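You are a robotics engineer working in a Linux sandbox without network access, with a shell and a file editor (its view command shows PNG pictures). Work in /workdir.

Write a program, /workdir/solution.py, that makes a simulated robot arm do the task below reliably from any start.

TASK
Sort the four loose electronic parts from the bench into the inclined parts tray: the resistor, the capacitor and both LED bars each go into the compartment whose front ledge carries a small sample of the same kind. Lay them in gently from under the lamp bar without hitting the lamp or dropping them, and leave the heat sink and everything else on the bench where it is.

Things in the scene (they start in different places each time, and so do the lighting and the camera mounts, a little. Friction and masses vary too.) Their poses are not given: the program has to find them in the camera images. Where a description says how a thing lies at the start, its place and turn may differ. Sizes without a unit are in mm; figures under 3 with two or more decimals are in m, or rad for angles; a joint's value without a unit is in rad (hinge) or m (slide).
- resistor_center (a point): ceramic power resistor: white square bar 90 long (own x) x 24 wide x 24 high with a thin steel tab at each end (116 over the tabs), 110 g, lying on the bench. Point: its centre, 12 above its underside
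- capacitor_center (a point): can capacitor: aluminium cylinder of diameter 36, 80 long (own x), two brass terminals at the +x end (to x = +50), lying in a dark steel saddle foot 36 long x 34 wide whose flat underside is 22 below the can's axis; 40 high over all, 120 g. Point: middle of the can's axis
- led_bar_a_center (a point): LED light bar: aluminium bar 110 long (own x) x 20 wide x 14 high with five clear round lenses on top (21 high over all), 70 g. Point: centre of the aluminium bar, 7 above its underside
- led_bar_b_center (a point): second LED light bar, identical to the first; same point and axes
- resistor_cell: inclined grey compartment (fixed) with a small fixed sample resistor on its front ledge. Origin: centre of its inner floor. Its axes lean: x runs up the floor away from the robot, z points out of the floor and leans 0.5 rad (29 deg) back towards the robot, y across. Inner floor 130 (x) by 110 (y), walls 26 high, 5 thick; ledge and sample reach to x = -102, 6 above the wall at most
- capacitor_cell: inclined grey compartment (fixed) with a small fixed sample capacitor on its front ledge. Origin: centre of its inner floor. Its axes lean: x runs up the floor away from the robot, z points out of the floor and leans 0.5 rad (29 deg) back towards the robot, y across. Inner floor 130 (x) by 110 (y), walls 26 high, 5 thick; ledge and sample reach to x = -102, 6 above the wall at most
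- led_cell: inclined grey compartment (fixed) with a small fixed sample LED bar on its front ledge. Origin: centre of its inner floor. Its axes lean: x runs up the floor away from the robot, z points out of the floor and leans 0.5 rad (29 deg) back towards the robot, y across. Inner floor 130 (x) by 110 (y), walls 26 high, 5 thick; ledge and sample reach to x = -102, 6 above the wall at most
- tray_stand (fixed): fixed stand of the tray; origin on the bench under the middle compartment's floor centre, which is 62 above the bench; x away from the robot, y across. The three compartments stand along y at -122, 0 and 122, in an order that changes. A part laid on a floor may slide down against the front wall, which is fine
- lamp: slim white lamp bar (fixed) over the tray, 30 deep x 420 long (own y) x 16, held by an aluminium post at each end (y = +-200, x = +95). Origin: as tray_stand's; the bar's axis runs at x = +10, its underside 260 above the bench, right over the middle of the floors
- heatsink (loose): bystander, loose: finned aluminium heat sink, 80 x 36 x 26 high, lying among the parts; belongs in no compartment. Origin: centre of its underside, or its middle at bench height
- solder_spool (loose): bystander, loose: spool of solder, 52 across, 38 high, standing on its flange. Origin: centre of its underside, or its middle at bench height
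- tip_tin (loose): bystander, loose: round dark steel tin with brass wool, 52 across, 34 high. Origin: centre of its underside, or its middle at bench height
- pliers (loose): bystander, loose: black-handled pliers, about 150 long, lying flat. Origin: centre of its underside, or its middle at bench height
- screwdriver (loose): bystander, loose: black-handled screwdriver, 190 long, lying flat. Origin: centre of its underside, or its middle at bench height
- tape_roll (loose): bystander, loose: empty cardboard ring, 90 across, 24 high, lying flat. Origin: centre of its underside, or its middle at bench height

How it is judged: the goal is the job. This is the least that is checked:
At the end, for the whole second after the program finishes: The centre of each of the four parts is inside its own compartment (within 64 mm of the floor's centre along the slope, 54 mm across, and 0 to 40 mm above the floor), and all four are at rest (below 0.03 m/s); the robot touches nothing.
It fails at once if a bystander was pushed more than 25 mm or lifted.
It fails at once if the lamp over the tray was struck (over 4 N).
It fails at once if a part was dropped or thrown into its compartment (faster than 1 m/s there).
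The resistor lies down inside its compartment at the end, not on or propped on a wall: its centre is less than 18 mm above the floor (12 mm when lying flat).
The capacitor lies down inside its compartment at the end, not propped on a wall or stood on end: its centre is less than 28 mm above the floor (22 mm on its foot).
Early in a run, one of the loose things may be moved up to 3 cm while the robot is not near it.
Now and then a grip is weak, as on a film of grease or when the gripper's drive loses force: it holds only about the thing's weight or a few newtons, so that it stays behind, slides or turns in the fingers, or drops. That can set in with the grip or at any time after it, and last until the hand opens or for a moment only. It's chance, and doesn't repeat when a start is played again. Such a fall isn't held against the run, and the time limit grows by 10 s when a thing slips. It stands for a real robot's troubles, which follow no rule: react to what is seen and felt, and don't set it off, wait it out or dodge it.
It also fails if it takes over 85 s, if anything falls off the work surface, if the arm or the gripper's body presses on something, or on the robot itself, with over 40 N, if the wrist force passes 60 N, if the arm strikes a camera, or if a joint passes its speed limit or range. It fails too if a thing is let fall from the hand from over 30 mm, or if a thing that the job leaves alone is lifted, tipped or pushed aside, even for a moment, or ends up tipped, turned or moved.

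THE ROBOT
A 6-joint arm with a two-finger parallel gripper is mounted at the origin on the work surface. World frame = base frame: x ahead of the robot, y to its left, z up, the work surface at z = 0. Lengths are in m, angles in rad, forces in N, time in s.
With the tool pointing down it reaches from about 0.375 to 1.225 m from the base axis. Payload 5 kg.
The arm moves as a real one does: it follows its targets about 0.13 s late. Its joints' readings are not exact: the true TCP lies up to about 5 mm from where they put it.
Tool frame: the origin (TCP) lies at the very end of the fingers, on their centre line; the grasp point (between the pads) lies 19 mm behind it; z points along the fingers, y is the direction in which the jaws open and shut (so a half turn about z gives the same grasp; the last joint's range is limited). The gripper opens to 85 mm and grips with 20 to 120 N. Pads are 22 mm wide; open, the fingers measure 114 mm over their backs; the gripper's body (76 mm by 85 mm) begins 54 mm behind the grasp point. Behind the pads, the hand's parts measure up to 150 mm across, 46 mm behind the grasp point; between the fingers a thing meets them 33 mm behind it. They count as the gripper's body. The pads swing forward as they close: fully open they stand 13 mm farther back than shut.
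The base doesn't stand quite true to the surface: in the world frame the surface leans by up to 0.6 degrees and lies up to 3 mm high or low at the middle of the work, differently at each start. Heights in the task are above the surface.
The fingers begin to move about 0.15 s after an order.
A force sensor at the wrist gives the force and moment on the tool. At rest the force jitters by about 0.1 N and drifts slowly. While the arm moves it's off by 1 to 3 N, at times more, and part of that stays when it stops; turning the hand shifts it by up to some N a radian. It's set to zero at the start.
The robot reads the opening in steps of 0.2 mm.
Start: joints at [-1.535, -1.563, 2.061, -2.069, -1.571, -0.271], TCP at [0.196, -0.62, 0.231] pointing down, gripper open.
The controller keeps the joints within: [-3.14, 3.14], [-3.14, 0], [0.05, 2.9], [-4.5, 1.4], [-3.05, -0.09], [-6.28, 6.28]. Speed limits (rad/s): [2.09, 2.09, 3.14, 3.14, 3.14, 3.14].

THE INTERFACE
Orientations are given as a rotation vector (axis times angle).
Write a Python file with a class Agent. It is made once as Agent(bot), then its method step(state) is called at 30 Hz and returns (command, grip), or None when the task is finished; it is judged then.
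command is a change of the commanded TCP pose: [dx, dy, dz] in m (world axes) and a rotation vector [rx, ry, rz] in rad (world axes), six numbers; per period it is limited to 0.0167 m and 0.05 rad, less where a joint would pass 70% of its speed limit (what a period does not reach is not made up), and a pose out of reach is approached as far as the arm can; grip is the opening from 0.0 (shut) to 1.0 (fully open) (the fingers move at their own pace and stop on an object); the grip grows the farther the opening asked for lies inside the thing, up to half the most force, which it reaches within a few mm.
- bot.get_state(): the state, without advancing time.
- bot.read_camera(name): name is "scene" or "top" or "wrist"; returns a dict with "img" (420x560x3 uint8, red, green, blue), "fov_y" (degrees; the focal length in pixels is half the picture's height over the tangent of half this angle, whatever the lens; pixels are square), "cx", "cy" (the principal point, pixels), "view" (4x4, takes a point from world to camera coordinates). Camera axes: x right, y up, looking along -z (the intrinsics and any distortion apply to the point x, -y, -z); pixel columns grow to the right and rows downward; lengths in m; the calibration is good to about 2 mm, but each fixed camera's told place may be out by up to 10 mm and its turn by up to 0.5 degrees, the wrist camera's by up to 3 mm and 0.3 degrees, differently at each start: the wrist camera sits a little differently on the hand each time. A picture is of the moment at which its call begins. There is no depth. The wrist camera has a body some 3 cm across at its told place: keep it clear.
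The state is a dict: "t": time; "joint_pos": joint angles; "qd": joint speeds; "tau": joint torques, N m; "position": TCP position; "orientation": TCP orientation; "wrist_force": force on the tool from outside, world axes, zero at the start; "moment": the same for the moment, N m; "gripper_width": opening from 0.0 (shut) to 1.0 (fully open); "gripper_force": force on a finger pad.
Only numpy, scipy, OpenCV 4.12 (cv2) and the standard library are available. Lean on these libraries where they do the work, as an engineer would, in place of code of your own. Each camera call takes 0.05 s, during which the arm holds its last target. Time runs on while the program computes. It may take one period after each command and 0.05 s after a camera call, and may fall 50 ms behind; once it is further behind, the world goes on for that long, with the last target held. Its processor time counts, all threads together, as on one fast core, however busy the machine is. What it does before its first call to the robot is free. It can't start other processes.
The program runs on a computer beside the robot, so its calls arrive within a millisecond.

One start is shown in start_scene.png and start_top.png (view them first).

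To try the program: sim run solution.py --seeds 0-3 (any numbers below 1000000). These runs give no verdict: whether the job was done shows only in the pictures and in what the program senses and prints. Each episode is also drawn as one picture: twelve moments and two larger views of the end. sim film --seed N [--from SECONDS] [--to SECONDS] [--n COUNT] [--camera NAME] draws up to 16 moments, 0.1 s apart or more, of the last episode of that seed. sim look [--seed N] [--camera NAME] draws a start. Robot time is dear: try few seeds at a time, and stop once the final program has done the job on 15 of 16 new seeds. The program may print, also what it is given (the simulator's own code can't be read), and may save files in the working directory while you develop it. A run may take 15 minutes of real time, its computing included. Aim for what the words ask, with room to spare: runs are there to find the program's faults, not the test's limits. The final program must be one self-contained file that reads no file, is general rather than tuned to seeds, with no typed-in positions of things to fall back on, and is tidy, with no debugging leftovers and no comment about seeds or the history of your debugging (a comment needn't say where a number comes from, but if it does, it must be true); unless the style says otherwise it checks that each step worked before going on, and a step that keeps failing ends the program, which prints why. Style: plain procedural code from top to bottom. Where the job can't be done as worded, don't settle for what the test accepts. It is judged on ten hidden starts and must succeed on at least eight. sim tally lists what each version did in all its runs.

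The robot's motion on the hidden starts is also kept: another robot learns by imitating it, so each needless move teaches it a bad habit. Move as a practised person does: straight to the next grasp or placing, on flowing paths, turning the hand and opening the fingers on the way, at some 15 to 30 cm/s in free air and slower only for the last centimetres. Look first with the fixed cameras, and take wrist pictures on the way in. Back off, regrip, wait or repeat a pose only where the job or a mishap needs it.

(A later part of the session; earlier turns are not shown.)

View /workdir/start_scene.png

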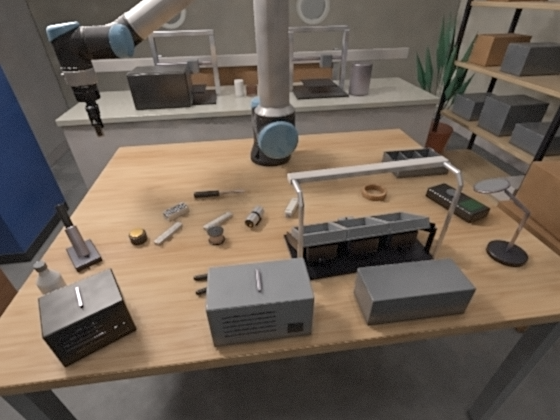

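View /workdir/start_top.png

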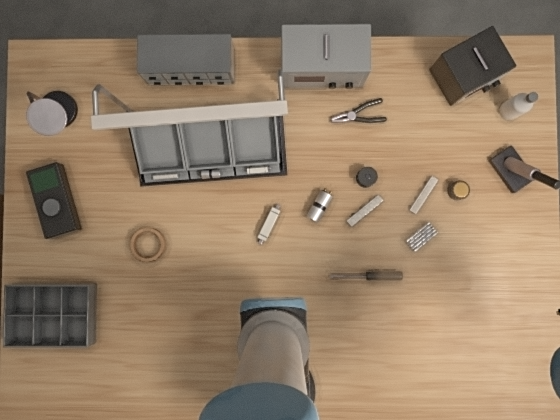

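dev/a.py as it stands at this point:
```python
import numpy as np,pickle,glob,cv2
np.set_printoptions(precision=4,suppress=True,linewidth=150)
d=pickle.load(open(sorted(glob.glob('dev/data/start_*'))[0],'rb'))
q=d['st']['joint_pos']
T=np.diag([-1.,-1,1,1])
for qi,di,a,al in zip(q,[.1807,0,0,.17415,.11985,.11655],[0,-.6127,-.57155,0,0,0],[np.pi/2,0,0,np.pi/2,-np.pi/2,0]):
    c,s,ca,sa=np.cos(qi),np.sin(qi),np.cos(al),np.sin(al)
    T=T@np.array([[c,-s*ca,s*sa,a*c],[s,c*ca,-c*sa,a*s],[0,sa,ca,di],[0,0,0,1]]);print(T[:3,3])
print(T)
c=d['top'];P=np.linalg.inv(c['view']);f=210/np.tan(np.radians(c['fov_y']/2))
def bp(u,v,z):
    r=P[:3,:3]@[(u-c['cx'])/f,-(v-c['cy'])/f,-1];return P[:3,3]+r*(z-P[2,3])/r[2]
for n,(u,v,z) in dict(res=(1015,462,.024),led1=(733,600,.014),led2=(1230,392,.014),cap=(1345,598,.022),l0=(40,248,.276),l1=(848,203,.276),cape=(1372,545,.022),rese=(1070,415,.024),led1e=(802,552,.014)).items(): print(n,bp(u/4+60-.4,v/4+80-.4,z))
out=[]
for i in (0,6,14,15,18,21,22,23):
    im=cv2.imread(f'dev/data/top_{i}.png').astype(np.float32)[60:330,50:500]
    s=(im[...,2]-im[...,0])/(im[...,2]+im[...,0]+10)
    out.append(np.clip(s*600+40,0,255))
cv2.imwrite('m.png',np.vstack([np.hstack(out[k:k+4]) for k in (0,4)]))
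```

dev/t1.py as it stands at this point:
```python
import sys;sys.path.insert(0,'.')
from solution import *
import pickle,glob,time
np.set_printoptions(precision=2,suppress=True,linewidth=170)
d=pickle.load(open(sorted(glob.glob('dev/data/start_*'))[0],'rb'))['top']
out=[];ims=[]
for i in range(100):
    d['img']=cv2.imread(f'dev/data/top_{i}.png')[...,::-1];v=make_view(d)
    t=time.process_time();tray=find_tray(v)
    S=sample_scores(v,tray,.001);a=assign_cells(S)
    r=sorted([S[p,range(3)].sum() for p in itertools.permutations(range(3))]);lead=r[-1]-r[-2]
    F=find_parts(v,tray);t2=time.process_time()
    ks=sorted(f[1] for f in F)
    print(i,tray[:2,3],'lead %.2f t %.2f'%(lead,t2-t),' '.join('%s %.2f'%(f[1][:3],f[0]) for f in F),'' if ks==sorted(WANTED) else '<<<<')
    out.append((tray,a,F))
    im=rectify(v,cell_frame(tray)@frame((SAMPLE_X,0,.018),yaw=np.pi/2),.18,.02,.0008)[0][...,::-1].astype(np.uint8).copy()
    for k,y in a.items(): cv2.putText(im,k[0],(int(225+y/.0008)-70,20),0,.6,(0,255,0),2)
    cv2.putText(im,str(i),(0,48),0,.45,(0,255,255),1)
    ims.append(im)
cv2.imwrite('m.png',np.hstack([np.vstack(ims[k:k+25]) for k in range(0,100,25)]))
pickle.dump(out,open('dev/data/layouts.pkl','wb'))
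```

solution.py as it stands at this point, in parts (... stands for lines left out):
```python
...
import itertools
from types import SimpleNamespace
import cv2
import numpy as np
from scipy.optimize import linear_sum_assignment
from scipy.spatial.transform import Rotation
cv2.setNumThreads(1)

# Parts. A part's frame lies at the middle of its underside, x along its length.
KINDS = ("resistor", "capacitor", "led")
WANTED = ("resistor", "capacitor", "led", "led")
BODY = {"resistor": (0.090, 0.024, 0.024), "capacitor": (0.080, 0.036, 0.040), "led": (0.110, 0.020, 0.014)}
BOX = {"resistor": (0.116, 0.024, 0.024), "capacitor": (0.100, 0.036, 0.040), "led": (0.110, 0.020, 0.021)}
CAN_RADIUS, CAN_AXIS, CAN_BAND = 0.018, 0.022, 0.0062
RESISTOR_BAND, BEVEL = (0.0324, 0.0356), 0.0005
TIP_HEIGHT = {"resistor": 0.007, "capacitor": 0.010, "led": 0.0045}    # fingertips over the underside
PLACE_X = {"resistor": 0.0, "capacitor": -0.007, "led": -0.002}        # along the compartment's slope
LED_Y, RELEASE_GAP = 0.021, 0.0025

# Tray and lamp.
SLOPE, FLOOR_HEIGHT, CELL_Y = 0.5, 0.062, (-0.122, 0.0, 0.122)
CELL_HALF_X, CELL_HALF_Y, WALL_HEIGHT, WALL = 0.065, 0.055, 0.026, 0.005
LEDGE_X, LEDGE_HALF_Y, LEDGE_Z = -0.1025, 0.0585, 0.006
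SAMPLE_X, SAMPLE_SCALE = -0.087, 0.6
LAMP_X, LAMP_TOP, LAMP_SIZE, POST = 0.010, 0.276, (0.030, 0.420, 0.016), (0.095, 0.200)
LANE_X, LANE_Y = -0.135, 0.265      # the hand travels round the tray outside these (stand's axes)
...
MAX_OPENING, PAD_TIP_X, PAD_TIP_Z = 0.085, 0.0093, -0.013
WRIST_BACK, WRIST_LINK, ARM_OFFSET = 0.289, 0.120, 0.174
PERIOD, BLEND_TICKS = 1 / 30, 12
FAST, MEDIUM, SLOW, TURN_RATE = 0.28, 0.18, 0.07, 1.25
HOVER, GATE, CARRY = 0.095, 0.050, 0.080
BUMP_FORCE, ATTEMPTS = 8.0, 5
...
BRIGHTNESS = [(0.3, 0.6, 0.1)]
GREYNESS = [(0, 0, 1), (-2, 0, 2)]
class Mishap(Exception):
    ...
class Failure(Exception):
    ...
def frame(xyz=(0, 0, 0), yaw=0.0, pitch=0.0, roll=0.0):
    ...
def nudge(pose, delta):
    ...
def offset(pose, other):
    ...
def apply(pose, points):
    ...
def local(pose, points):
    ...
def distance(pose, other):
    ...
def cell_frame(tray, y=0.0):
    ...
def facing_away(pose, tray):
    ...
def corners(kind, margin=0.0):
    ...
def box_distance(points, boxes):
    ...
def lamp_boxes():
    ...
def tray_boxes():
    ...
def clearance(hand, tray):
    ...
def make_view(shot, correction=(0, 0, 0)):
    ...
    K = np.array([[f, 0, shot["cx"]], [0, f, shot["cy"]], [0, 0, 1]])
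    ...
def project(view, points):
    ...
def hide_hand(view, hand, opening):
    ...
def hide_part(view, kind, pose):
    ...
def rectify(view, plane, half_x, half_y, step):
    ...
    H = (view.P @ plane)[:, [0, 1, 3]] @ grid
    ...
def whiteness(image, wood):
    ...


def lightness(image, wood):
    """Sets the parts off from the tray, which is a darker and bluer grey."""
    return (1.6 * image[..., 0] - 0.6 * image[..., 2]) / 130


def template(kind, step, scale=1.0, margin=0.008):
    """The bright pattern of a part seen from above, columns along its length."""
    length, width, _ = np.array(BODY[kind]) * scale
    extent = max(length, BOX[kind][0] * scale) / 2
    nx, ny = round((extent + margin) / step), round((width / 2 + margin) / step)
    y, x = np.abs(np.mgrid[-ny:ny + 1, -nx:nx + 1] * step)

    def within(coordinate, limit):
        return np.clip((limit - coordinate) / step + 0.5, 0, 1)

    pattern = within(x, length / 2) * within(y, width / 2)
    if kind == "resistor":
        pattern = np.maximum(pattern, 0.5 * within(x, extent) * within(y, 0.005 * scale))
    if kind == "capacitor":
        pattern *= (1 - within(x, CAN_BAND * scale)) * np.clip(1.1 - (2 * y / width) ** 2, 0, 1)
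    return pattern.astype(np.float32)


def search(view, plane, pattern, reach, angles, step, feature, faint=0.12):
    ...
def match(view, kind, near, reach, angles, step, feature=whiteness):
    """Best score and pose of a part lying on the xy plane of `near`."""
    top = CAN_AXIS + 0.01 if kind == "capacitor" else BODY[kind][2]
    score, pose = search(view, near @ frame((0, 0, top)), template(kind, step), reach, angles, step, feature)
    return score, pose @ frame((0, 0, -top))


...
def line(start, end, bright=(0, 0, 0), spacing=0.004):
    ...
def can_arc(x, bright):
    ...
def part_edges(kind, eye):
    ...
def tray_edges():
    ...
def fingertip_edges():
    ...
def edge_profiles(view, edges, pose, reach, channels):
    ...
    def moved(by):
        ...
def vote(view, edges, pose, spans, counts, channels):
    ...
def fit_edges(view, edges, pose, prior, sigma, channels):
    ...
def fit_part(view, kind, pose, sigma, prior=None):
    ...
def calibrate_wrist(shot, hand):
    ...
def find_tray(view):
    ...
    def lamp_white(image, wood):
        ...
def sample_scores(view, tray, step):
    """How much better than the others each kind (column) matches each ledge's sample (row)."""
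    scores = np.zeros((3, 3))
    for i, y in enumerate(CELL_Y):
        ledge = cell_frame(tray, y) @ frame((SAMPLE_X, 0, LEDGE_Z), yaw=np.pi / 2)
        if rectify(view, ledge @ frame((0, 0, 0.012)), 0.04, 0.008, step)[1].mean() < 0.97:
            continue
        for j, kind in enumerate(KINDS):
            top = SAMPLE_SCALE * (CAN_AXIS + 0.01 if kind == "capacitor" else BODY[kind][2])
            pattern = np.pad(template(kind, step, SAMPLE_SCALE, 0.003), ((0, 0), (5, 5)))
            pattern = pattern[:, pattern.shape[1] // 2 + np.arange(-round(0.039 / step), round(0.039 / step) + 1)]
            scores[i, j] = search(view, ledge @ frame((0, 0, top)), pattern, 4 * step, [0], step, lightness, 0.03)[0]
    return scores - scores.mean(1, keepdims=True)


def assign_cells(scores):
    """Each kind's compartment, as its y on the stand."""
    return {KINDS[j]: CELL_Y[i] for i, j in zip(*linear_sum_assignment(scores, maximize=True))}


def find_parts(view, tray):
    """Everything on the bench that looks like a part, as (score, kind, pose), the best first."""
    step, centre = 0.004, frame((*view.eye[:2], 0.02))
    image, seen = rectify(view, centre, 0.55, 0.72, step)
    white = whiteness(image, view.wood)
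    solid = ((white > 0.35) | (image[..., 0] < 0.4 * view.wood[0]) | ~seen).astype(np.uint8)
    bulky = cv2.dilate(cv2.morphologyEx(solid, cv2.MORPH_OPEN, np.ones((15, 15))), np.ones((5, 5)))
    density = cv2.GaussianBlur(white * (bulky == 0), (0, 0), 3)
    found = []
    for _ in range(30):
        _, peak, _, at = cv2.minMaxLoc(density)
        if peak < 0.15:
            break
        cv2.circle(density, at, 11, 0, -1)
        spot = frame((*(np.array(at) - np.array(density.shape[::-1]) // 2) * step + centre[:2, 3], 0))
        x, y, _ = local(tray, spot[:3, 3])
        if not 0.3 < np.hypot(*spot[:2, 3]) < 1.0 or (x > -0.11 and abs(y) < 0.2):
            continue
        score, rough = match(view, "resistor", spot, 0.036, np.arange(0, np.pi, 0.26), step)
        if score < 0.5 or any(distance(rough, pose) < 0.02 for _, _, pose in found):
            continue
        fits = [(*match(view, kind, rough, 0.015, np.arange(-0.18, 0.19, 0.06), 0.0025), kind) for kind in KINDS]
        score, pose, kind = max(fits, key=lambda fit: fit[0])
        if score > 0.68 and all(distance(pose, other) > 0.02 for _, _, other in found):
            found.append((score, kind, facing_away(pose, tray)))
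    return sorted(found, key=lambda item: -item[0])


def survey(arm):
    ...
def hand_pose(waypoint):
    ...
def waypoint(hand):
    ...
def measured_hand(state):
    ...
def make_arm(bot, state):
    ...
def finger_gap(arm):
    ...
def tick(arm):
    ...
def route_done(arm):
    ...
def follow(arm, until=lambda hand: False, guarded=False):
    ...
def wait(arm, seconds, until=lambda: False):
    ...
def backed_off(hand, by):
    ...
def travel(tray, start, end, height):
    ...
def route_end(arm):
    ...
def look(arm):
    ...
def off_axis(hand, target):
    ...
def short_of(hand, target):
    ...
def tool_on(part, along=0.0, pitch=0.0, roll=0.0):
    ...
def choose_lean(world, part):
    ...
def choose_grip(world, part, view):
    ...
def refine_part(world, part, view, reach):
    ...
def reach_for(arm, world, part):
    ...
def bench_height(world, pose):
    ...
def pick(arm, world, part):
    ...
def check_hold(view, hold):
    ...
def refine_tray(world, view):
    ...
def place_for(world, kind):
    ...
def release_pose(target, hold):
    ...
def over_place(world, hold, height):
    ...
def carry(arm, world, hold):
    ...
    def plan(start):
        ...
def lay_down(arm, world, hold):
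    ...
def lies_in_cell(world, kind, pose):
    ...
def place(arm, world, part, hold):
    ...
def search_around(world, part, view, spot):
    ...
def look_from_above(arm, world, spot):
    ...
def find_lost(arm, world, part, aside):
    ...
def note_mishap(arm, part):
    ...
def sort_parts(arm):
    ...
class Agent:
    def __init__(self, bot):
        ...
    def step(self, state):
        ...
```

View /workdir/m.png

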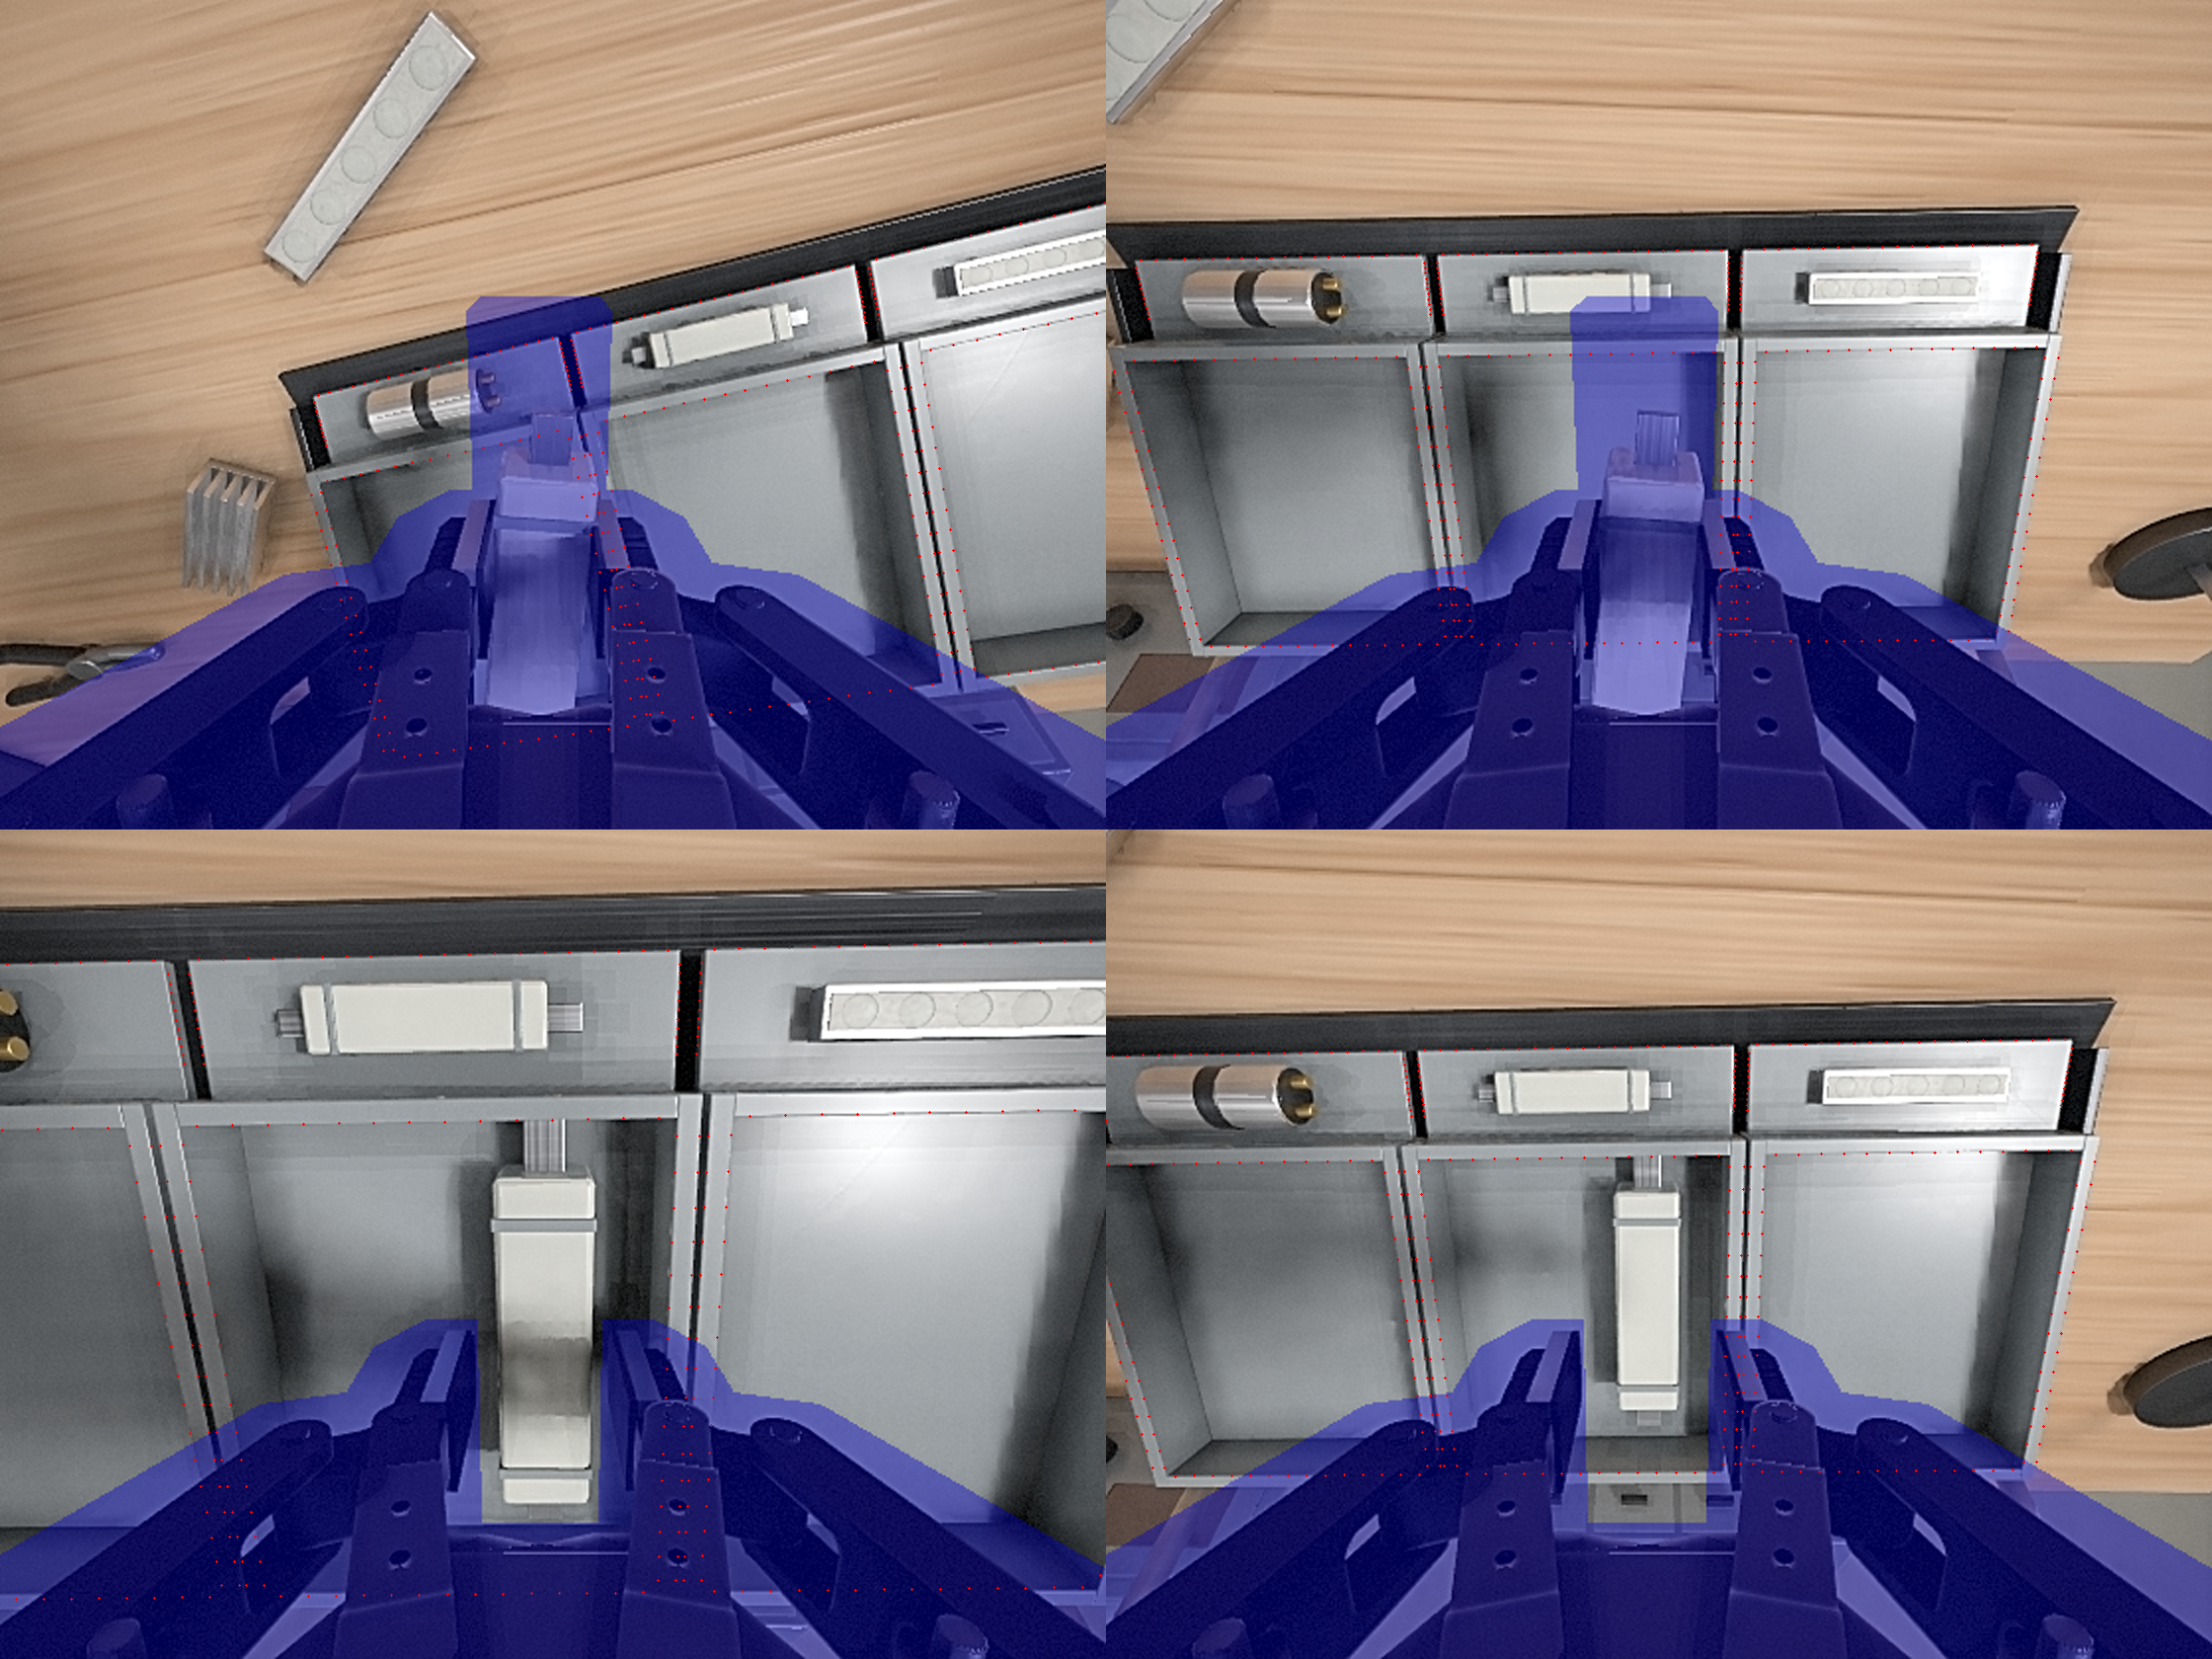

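```bash
cd /workdir; python3 - <<'E'
s=open('solution.py').read()
s=s.replace('''def template(kind, step, scale=1.0, margin=0.008):
    """The bright pattern of a part seen from above, columns along its length."""
    length, width, _ = np.array(BODY[kind]) * scale
    extent = max(length, BOX[kind][0] * scale) / 2
    nx, ny = round((extent + margin) / step), round((width / 2 + margin) / step)
    y, x = np.abs(np.mgrid[-ny:ny + 1, -nx:nx + 1] * step)
''','''def template(kind, step, half_size, scale=1.0):
    """The bright pattern of a part seen from above, columns along its length."""
    length, width, _ = np.array(BODY[kind]) * scale
    extent = BOX[kind][0] * scale / 2
    nx, ny = (round(half / step) for half in half_size)
    y, x = np.abs(np.mgrid[-ny:ny + 1, -nx:nx + 1] * step)
''')
s=s.replace('''    top = CAN_AXIS + 0.01 if kind == "capacitor" else BODY[kind][2]
    score, pose = search(view, near @ frame((0, 0, top)), template(kind, step), reach, angles, step, feature)
    return score, pose @ frame((0, 0, -top))''','''    pattern = template(kind, step, np.array(BOX[kind][:2]) / 2 + 0.008)
    score, pose = search(view, near @ frame((0, 0, FACE[kind])), pattern, reach, angles, step, feature)
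    return score, pose @ frame((0, 0, -FACE[kind]))''')
a=s.index('            top = SAMPLE_SCALE');b=s.index('    return scores - scores.mean')
s=s[:a]+'''            pattern = template(kind, step, (0.042, 0.010), SAMPLE_SCALE)
            face = ledge @ frame((0, 0, SAMPLE_SCALE * FACE[kind]))
            scores[i, j] = search(view, face, pattern, 0.003, [0], step, lightness, 0.03)[0]
'''+s[b:]
s=s.replace('CAN_RADIUS, CAN_AXIS, CAN_BAND =','''FACE = {"resistor": 0.024, "capacitor": 0.032, "led": 0.014}           # height of what is seen from above
CAN_RADIUS, CAN_AXIS, CAN_BAND =''')
open('solution.py','w').write(s)
E
python3 dev/t1.py
```

View /workdir/m.png

```text
0 [0.62 0.21] lead 0.21 t 0.25 led 0.90 led 0.89 res 0.89 cap 0.87 
1 [0.62 0.19] lead 0.28 t 0.18 res 0.92 led 0.86 led 0.84 cap 0.80 
2 [0.64 0.24] lead 0.30 t 0.20 led 0.91 res 0.90 cap 0.86 led 0.85 
3 [0.65 0.09] lead 0.26 t 0.20 led 0.88 res 0.88 led 0.86 cap 0.84 
4 [0.65 0.18] lead 0.10 t 0.18 res 0.90 led 0.88 led 0.88 cap 0.83 
5 [0.62 0.26] lead 0.28 t 0.20 res 0.91 led 0.91 led 0.87 cap 0.86 
6 [0.59 0.23] lead 0.12 t 0.21 res 0.90 led 0.90 led 0.87 cap 0.82 
7 [0.64 0.15] lead 0.25 t 0.21 led 0.91 res 0.89 led 0.88 cap 0.85 
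8 [0.58 0.18] lead 0.20 t 0.19 res 0.91 led 0.91 cap 0.89 <<<<
9 [0.61 0.23] lead 0.28 t 0.20 res 0.91 led 0.88 led 0.88 cap 0.84 
10 [0.64 0.18] lead 0.19 t 0.18 led 0.91 led 0.91 res 0.90 cap 0.84 cap 0.70 <<<<
11 [0.53 0.26] lead 0.26 t 0.19 led 0.88 res 0.88 led 0.86 cap 0.83 
12 [0.64 0.15] lead 0.31 t 0.21 led 0.93 res 0.91 led 0.91 cap 0.87 cap 0.76 <<<<
13 [0.63 0.21] lead 0.31 t 0.24 led 0.93 led 0.92 res 0.91 cap 0.85 
14 [0.61 0.11] lead 0.26 t 0.25 res 0.92 led 0.91 led 0.90 cap 0.83 
15 [0.66 0.15] lead 0.35 t 0.21 led 0.91 led 0.89 res 0.88 cap 0.81 cap 0.73 <<<<
16 [0.61 0.11] lead 0.28 t 0.23 led 0.94 led 0.92 res 0.90 cap 0.85 
17 [0.62 0.16] lead 0.32 t 0.20 res 0.92 led 0.90 led 0.88 cap 0.88 
18 [0.64 0.19] lead 0.16 t 0.19 led 0.92 res 0.91 led 0.88 cap 0.84 cap 0.71 <<<<
19 [0.59 0.14] lead 0.34 t 0.20 led 0.92 led 0.90 res 0.90 cap 0.88 cap 0.70 <<<<
20 [0.58 0.25] lead 0.22 t 0.19 led 0.91 res 0.91 led 0.88 cap 0.88 
21 [0.51 0.32] lead 0.29 t 0.21 led 0.90 led 0.90 res 0.88 cap 0.81 
22 [0.56 0.24] lead 0.26 t 0.22 led 0.91 led 0.89 res 0.89 cap 0.87 
23 [0.68 0.17] lead 0.25 t 0.22 res 0.93 led 0.91 led 0.90 cap 0.87 
24 [0.64 0.2 ] lead 0.25 t 0.21 res 0.92 led 0.91 led 0.90 cap 0.87 
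25 [0.58 0.27] lead 0.28 t 0.21 res 0.89 led 0.89 cap 0.79 cap 0.73 <<<<
26 [0.57 0.3 ] lead 0.21 t 0.22 led 0.90 res 0.90 led 0.89 cap 0.85 
27 [0.64 0.15] lead 0.27 t 0.21 res 0.92 led 0.90 led 0.88 cap 0.83 
28 [0.56 0.22] lead 0.25 t 0.20 led 0.91 res 0.91 led 0.91 cap 0.88 cap 0.72 <<<<
29 [0.63 0.18] lead 0.22 t 0.18 led 0.92 led 0.92 res 0.91 cap 0.88 
30 [0.61 0.2 ] lead 0.29 t 0.22 res 0.93 led 0.92 led 0.91 cap 0.83 
31 [0.56 0.28] lead 0.19 t 0.18 res 0.92 led 0.90 led 0.86 cap 0.84 
32 [0.54 0.25] lead 0.34 t 0.20 res 0.93 led 0.93 led 0.91 cap 0.87 
33 [0.55 0.27] lead 0.27 t 0.22 led 0.90 res 0.89 led 0.88 cap 0.83 cap 0.70 <<<<
34 [0.54 0.32] lead 0.29 t 0.22 res 0.90 led 0.89 led 0.89 cap 0.85 
35 [0.57 0.32] lead 0.16 t 0.20 led 0.92 led 0.92 res 0.89 cap 0.88 cap 0.68 <<<<
36 [0.6 0.2] lead 0.35 t 0.19 res 0.93 led 0.93 led 0.91 cap 0.85 
37 [0.54 0.2 ] lead 0.29 t 0.25 led 0.90 led 0.90 res 0.89 cap 0.86 
38 [0.68 0.19] lead 0.31 t 0.19 led 0.91 res 0.89 led 0.88 cap 0.83 cap 0.71 <<<<
39 [0.65 0.21] lead 0.22 t 0.20 led 0.92 led 0.92 res 0.88 cap 0.86 cap 0.72 <<<<
40 [0.62 0.18] lead 0.24 t 0.21 led 0.91 res 0.91 led 0.89 cap 0.87 
41 [0.67 0.23] lead 0.26 t 0.19 led 0.90 led 0.90 res 0.90 cap 0.88 
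42 [0.61 0.19] lead 0.29 t 0.19 res 0.91 led 0.89 led 0.87 cap 0.84 
43 [0.55 0.28] lead 0.25 t 0.17 led 0.91 led 0.90 res 0.88 cap 0.86 cap 0.72 <<<<
44 [0.6  0.23] lead 0.31 t 0.18 res 0.90 led 0.89 led 0.88 <<<<
45 [0.66 0.22] lead 0.15 t 0.19 res 0.91 led 0.90 led 0.90 cap 0.85 
46 [0.68 0.21] lead 0.04 t 0.21 led 0.93 res 0.88 led 0.86 cap 0.83 
47 [0.65 0.15] lead 0.27 t 0.18 res 0.91 led 0.90 led 0.89 cap 0.84 
48 [0.68 0.21] lead 0.25 t 0.23 res 0.91 led 0.91 led 0.90 cap 0.87 
49 [0.58 0.18] lead 0.27 t 0.20 led 0.91 led 0.91 res 0.90 cap 0.85 
50 [0.62 0.15] lead 0.24 t 0.24 led 0.94 led 0.94 res 0.90 cap 0.88 
51 [0.51 0.23] lead 0.30 t 0.21 led 0.93 led 0.92 res 0.92 cap 0.84 cap 0.71 <<<<
52 [0.62 0.13] lead 0.29 t 0.22 led 0.93 led 0.90 res 0.90 cap 0.87 
53 [0.56 0.26] lead 0.30 t 0.21 led 0.94 led 0.92 res 0.89 cap 0.88 led 0.71 <<<<
54 [0.64 0.19] lead 0.08 t 0.19 led 0.92 res 0.91 led 0.90 cap 0.87 
55 [0.65 0.21] lead 0.17 t 0.20 led 0.92 res 0.91 led 0.89 cap 0.85 
56 [0.56 0.22] lead 0.19 t 0.20 led 0.88 res 0.87 led 0.84 cap 0.82 
57 [0.62 0.15] lead 0.23 t 0.20 led 0.94 led 0.92 res 0.92 cap 0.86 cap 0.74 <<<<
58 [0.62 0.18] lead 0.11 t 0.20 led 0.91 led 0.87 res 0.87 cap 0.86 
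59 [0.62 0.25] lead 0.20 t 0.18 res 0.92 led 0.90 led 0.89 cap 0.89 
60 [0.66 0.22] lead 0.29 t 0.25 led 0.92 res 0.91 led 0.89 cap 0.85 
61 [0.59 0.18] lead 0.30 t 0.19 led 0.94 res 0.91 led 0.87 cap 0.84 
62 [0.61 0.25] lead 0.12 t 0.18 led 0.92 led 0.91 res 0.90 cap 0.88 
63 [0.51 0.34] lead 0.29 t 0.19 res 0.91 led 0.91 led 0.91 cap 0.84 
64 [0.65 0.21] lead 0.18 t 0.18 res 0.91 led 0.90 led 0.87 cap 0.82 
65 [0.66 0.2 ] lead 0.23 t 0.23 led 0.93 led 0.92 res 0.90 cap 0.87 
66 [0.55 0.24] lead 0.12 t 0.18 res 0.90 led 0.89 led 0.88 cap 0.87 cap 0.72 <<<<
67 [0.66 0.23] lead 0.27 t 0.21 res 0.91 led 0.90 led 0.89 cap 0.82 
68 [0.63 0.23] lead 0.30 t 0.21 res 0.93 led 0.93 led 0.91 cap 0.86 
69 [0.63 0.24] lead 0.25 t 0.22 res 0.93 led 0.93 cap 0.85 <<<<
70 [0.51 0.25] lead 0.29 t 0.26 led 0.91 led 0.89 res 0.89 cap 0.85 
71 [0.54 0.24] lead 0.31 t 0.18 led 0.90 led 0.89 res 0.87 cap 0.86 
72 [0.57 0.09] lead 0.32 t 0.17 led 0.90 res 0.90 led 0.90 cap 0.85 
73 [0.63 0.23] lead 0.26 t 0.20 led 0.91 led 0.89 res 0.89 cap 0.79 cap 0.69 <<<<
74 [0.51 0.3 ] lead 0.23 t 0.20 res 0.90 led 0.90 led 0.87 cap 0.83 
75 [0.63 0.19] lead 0.30 t 0.20 led 0.91 res 0.91 led 0.90 cap 0.82 
76 [0.54 0.18] lead 0.23 t 0.19 led 0.91 led 0.90 res 0.89 cap 0.85 
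77 [0.65 0.19] lead 0.27 t 0.22 led 0.92 res 0.92 led 0.90 cap 0.82 
78 [0.58 0.32] lead 0.31 t 0.23 res 0.91 led 0.90 led 0.89 cap 0.88 
79 [0.63 0.1 ] lead 0.34 t 0.19 led 0.91 led 0.90 res 0.88 <<<<
80 [0.67 0.19] lead 0.25 t 0.19 led 0.90 res 0.90 led 0.89 cap 0.86 cap 0.74 <<<<
81 [0.62 0.13] lead 0.11 t 0.24 led 0.90 res 0.89 led 0.86 cap 0.86 cap 0.74 <<<<
82 [0.55 0.26] lead 0.22 t 0.24 led 0.90 res 0.90 led 0.88 cap 0.83 
83 [0.62 0.1 ] lead 0.19 t 0.20 led 0.91 res 0.90 led 0.86 cap 0.83 
84 [0.68 0.21] lead 0.25 t 0.30 led 0.92 led 0.92 res 0.90 cap 0.82 cap 0.74 <<<<
85 [0.64 0.24] lead 0.26 t 0.24 led 0.91 res 0.89 led 0.88 cap 0.86 
86 [0.64 0.22] lead 0.29 t 0.18 res 0.90 led 0.88 led 0.85 cap 0.83 
87 [0.56 0.3 ] lead 0.24 t 0.18 led 0.91 res 0.91 led 0.88 cap 0.88 
88 [0.64 0.14] lead 0.26 t 0.22 res 0.92 led 0.90 cap 0.84 <<<<
89 [0.56 0.19] lead 0.32 t 0.28 led 0.93 led 0.92 res 0.92 cap 0.88 
90 [0.56 0.25] lead 0.13 t 0.22 led 0.89 res 0.87 cap 0.85 <<<<
91 [0.64 0.14] lead 0.26 t 0.29 led 0.93 led 0.92 res 0.91 cap 0.71 
92 [0.63 0.26] lead 0.25 t 0.17 led 0.91 res 0.91 led 0.90 cap 0.85 
93 [0.62 0.24] lead 0.28 t 0.18 led 0.93 res 0.90 led 0.89 cap 0.87 
94 [0.52 0.21] lead 0.21 t 0.20 res 0.90 led 0.87 led 0.86 cap 0.85 cap 0.75 <<<<
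95 [0.52 0.3 ] lead 0.24 t 0.25 led 0.91 res 0.90 led 0.90 cap 0.88 
96 [0.54 0.31] lead 0.28 t 0.19 res 0.90 led 0.87 cap 0.85 led 0.83 
97 [0.65 0.21] lead 0.28 t 0.22 res 0.91 led 0.89 led 0.86 cap 0.83 
98 [0.66 0.2 ] lead 0.27 t 0.22 led 0.89 led 0.88 res 0.87 cap 0.79 
99 [0.59 0.28] lead 0.33 t 0.21 led 0.93 res 0.92 led 0.87 cap 0.83 cap 0.69 <<<<
```

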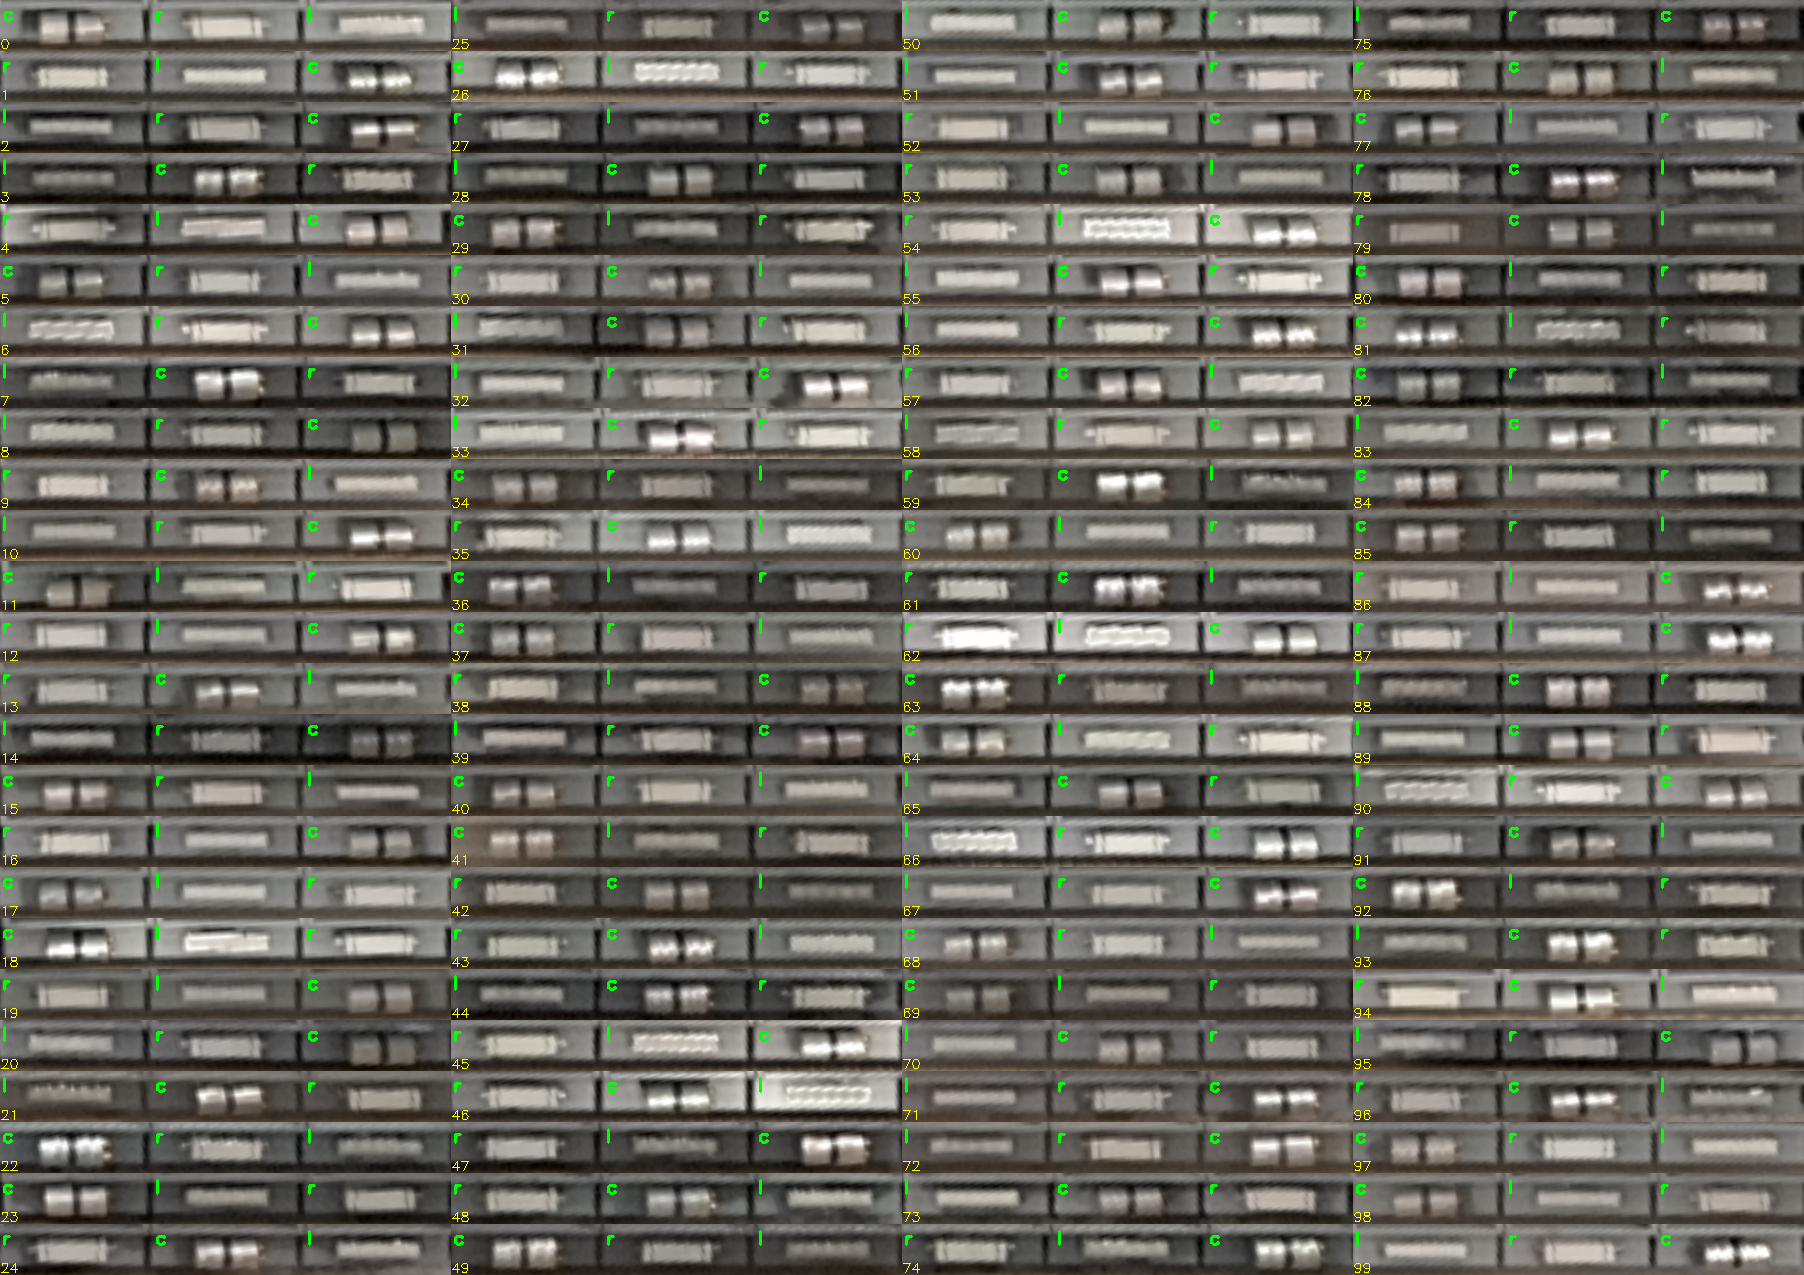

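```bash
cd /workdir; cat > dev/t6.py <<'E'
import sys;sys.path.insert(0,'.')
from solution import *
import pickle,glob
d=pickle.load(open(sorted(glob.glob('dev/data/start_*'))[0],'rb'))['top']
Ls=pickle.load(open('dev/data/layouts.pkl','rb'));ims=[]
for i in map(int,sys.argv[1:]):
    d['img']=cv2.imread(f'dev/data/top_{i}.png')[...,::-1];v=make_view(d);im=d['img'][...,::-1].copy()
    for s,k,p in Ls[i][2]: cv2.putText(im,k[0],tuple(project(v,p[:3,3]).astype(int)),0,.5,(0,255,0),1)
    ims.append(im[40:340,30:510])
ims+=[ims[0]*0]*3
cv2.imwrite('m.png',np.vstack([np.hstack(ims[k:k+4]) for k in range(0,len(ims)-3,4)]))
E
python3 dev/t6.py 8 25 44 69 79 88 90 91 53 12 94 98
```

View /workdir/m.png

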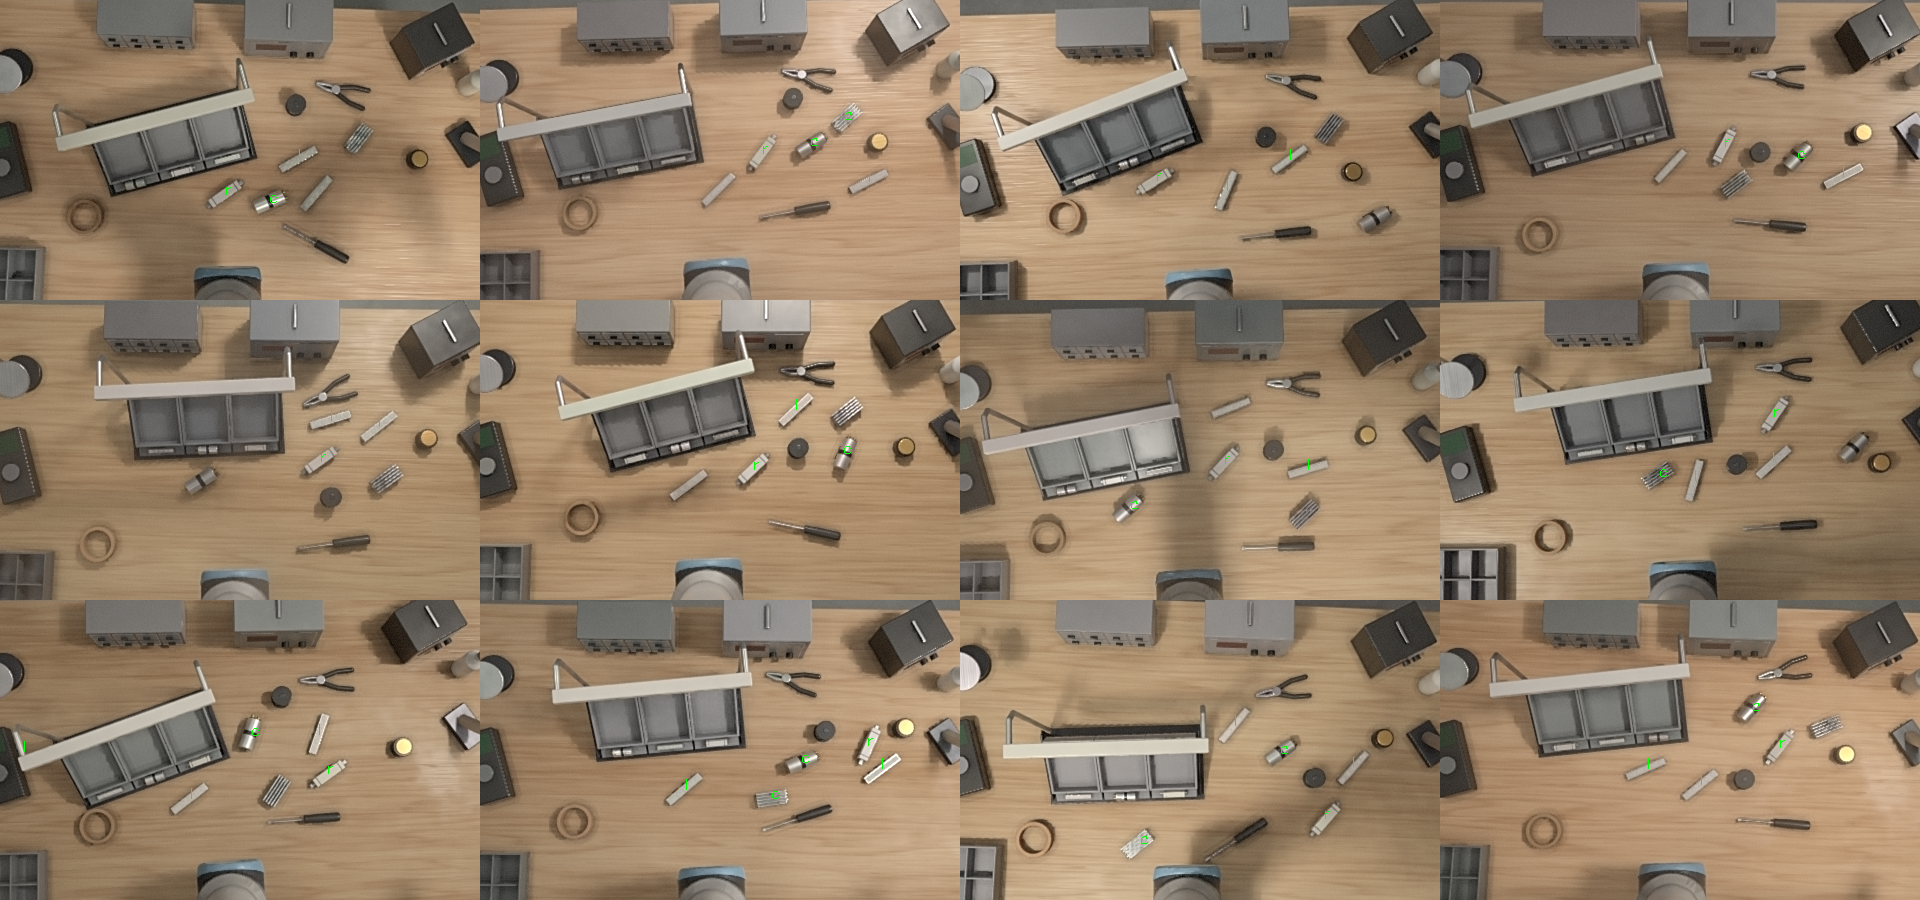

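```bash
cd /workdir; python3 - <<'E'
s=open('solution.py').read()
s=s.replace('''    for _ in range(30):
        _, peak, _, at = cv2.minMaxLoc(density)
        if peak < 0.15:
            break
''','''    while density.max() > 0.12:
        at = cv2.minMaxLoc(density)[3]
''')
s=s.replace('''        if score > 0.68 and all(''','''        if kind == "capacitor" and not has_dark_band(view, pose):
            continue
        if score > 0.68 and all(''')
s=s.replace('''def find_parts(''','''def has_dark_band(view, pose):
    """Tells the capacitor from the heat sink, which is the same size."""
    shade = rectify(view, pose @ frame((0, 0, FACE["capacitor"])), 0.028, 0.008, 0.002)[0][..., 1].mean(0)
    return shade[11:18].min() < 0.7 * min(shade[:8].mean(), shade[-8:].mean())


def find_parts(''')
open('solution.py','w').write(s)
E
python3 dev/t1.py > o.txt; grep '<<' o.txt; awk '{for(i=1;i<=NF;i++) if($i=="t") print $(i+1)}' o.txt | sort -n | tail -2;  grep -o 'cap 0...' o.txt | sort | head -3
cat > dev/t7.py <<'E'
# offline: kinematic dry run of the routes over all saved layouts
import sys;sys.path.insert(0,'.')
from solution import *
import solution as S,pickle
np.set_printoptions(precision=3,suppress=True,linewidth=170)
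Ls=pickle.load(open('dev/data/layouts.pkl','rb'))
def q3(h):
    w=apply(h,(0,0,-WRIST_BACK));b=np.arctan2(w[1],w[0])-np.arcsin(ARM_OFFSET/np.hypot(*w[:2]))
    l=np.cross(h[:3,2],(np.sin(b),-np.cos(b),0));p=w+WRIST_LINK*l/np.linalg.norm(l)
    r=p[0]*np.cos(b)+p[1]*np.sin(b);d=np.hypot(r,p[2]-.1807)
    return np.arccos((d*d-.6127**2-.57155**2)/(2*.6127*.57155)),b,r
h=hand_pose(np.array([.1963,-.6197,.2313,5.02,0,0]));print(q3(h),'expect 2.061,-1.535')
rows=[]
for n,(tray,a,F) in enumerate(Ls):
    sm=np.zeros((3,3))
    for j,k in enumerate(KINDS): sm[CELL_Y.index(a[k]),j]=1
    parts=[SimpleNamespace(kind=k,pose=p,state='waiting') for s,k,p in F[:4]]
    w=SimpleNamespace(tray=tray,samples=sm,parts=parts)
    arm=make_arm(None,dict(position=np.array([.1963,-.6197,.2313]),orientation=np.array([2.5347,-1.8559,0])))
    T=0;rec=[]
    def run(hold=None):
        global T
        while not route_done(arm):
            for _ in tick(arm): pass
            T+=PERIOD;H=hand_pose(arm.sent)
            pc=1
            if hold is not None:
                c=corners(hold.kind);c=np.vstack([c,c*(0,1,1),c*(.5,1,1)]);c=apply(H@hold.in_hand,c)
                if local(cell_frame(tray),H[:3,3])[2]>.03 and H[2,3]>.05: pc=box_distance(local(cell_frame(tray),c),tray_boxes()).min()
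            rec.append((clearance(H,tray),pc,*q3(H),arm.sent[3]))
    for _ in range(4):
        p=min((p for p in parts if p.state!='placed'),key=lambda p:distance(p.pose,hand_pose(arm.lead)))
        lean=choose_lean(w,p);g=tool_on(p,0,*lean)
        if lean!=(0,0):print(n,p.kind,'lean',lean,local(tray,p.pose[:3,3]),round(clearance(g,tray),3))
        arm.route+=travel(tray,route_end(arm),backed_off(g,HOVER),HOVER)+[(backed_off(g,GATE),MEDIUM),(waypoint(g),SLOW)];run()
        ih=np.linalg.inv(tool_on(p,0,lean[0]))@p.pose;hold=SimpleNamespace(kind=p.kind,gripped=ih,in_hand=ih,overhang=0,slipped=False)
        arm.route=[(backed_off(g,GATE+.01),MEDIUM)];arm.route+=travel(tray,route_end(arm),over_place(w,hold,GATE),CARRY+.007)
        r=release_pose(place_for(w,p.kind),hold);arm.route+=[(over_place(w,hold,.036),2*SLOW),(waypoint(r),SLOW)];run(hold)
        p.pose=place_for(w,p.kind);p.state='placed';arm.route=[(backed_off(r,.02),SLOW),(backed_off(r,GATE+.01),MEDIUM)]
    rec=np.array(rec);d=np.abs(np.diff(rec[:,2:4],axis=0)).max(0)*30;d6=np.abs(np.diff(rec[:,5]-rec[:,3])).max()*30
    rows.append((n,T,rec[:,0].min(),rec[:,1].min(),rec[:,2].max(),rec[:,4].min(),*d,d6))
R=np.array(rows);print('n T clear partclear q3 r q3d q1d q6d');print(R.min(0),R.max(0),R.mean(0),sep='\n')
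print(R[np.argsort(R[:,2])[:5]]);print(R[np.argsort(-R[:,4])[:4]])
print('yaws',np.sort([np.degrees(np.arctan2(p[1,0],p[0,0])) for _,_,F in Ls for _,_,p in F[:4]])[[0,1,2,5,200,-5,-2,-1]])
E
python3 dev/t7.py
```

```text
4 [0.65 0.18] lead 0.10 t 0.35 res 0.90 led 0.88 led 0.88 cap 0.83 led 0.69 led 0.69 <<<<
10 [0.64 0.18] lead 0.19 t 0.42 led 0.91 led 0.91 res 0.90 cap 0.84 led 0.79 <<<<
32 [0.54 0.25] lead 0.34 t 0.44 res 0.93 led 0.93 led 0.91 cap 0.87 res 0.75 <<<<
33 [0.55 0.27] lead 0.27 t 0.39 led 0.90 res 0.89 led 0.88 cap 0.83 res 0.71 <<<<
53 [0.56 0.26] lead 0.30 t 0.47 led 0.94 led 0.92 res 0.89 cap 0.88 led 0.71 <<<<
68 [0.63 0.23] lead 0.30 t 0.41 res 0.93 led 0.93 led 0.91 cap 0.86 led 0.69 <<<<
0.80
0.85
cap 0.79
cap 0.79
cap 0.79
(np.float64(2.0620258630845916), np.float64(-1.5350063868828898), np.float64(0.5063272148006983)) expect 2.061,-1.535
2 resistor lean (0, -0.08) [-0.029 -0.271  0.   ] 0.032
14 led lean (0, -0.16) [-0.145  0.038  0.   ] 0.024
16 led lean (0, -0.08) [ 0.014 -0.307  0.   ] 0.036
20 capacitor lean (0, -0.08) [-0.067 -0.26   0.   ] 0.021
28 led lean (0, -0.08) [ 0.065 -0.298  0.   ] 0.025
37 led lean (0, -0.08) [-0.158 -0.161  0.   ] 0.024
40 led lean (0, -0.08) [-0.153 -0.188  0.   ] 0.025
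44 resistor lean (0, -0.08) [-0.154 -0.046 -0.   ] 0.024
50 led lean (0, -0.16) [-0.144 -0.104  0.   ] 0.023
51 led lean (0, -0.08) [ 0.021 -0.285  0.   ] 0.027
70 led lean (0, -0.08) [-0.148 -0.203  0.   ] 0.022
87 resistor lean (0, -0.08) [ 0.022 -0.301  0.   ] 0.042
89 capacitor lean (0, -0.08) [ 0.    -0.271  0.   ] 0.026
94 led lean (0, -0.16) [ 0.095 -0.287  0.   ] 0.018
95 resistor lean (0, -0.16) [-0.007 -0.284  0.   ] 0.045
n T clear partclear q3 r q3d q1d q6d
[ 0.    21.533  0.018  0.007  2.443  0.174  0.24   0.52   1.382]
[99.    30.567  0.032  0.007  2.73   0.363  0.52   0.857  1.784]
[49.5   25.002  0.029  0.007  2.613  0.269  0.4    0.669  1.576]
[[94.    28.967  0.018  0.007  2.73   0.174  0.439  0.844  1.536]
 [66.    22.633  0.019  0.007  2.629  0.259  0.437  0.696  1.488]
 [22.    28.633  0.019  0.007  2.641  0.217  0.509  0.767  1.507]
 [68.    24.8    0.021  0.007  2.655  0.226  0.402  0.736  1.606]
 [20.    23.3    0.021  0.007  2.602  0.28   0.398  0.656  1.666]]
[[94.    28.967  0.018  0.007  2.73   0.174  0.439  0.844  1.536]
 [51.    26.967  0.027  0.007  2.724  0.188  0.437  0.802  1.658]
 [74.    28.433  0.031  0.007  2.722  0.174  0.41   0.857  1.617]
 [35.    25.467  0.032  0.007  2.707  0.184  0.311  0.832  1.469]]
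yaws [-90.619 -87.181 -87.181 -82.597 -49.366 -12.696 -12.696  -9.259]
```

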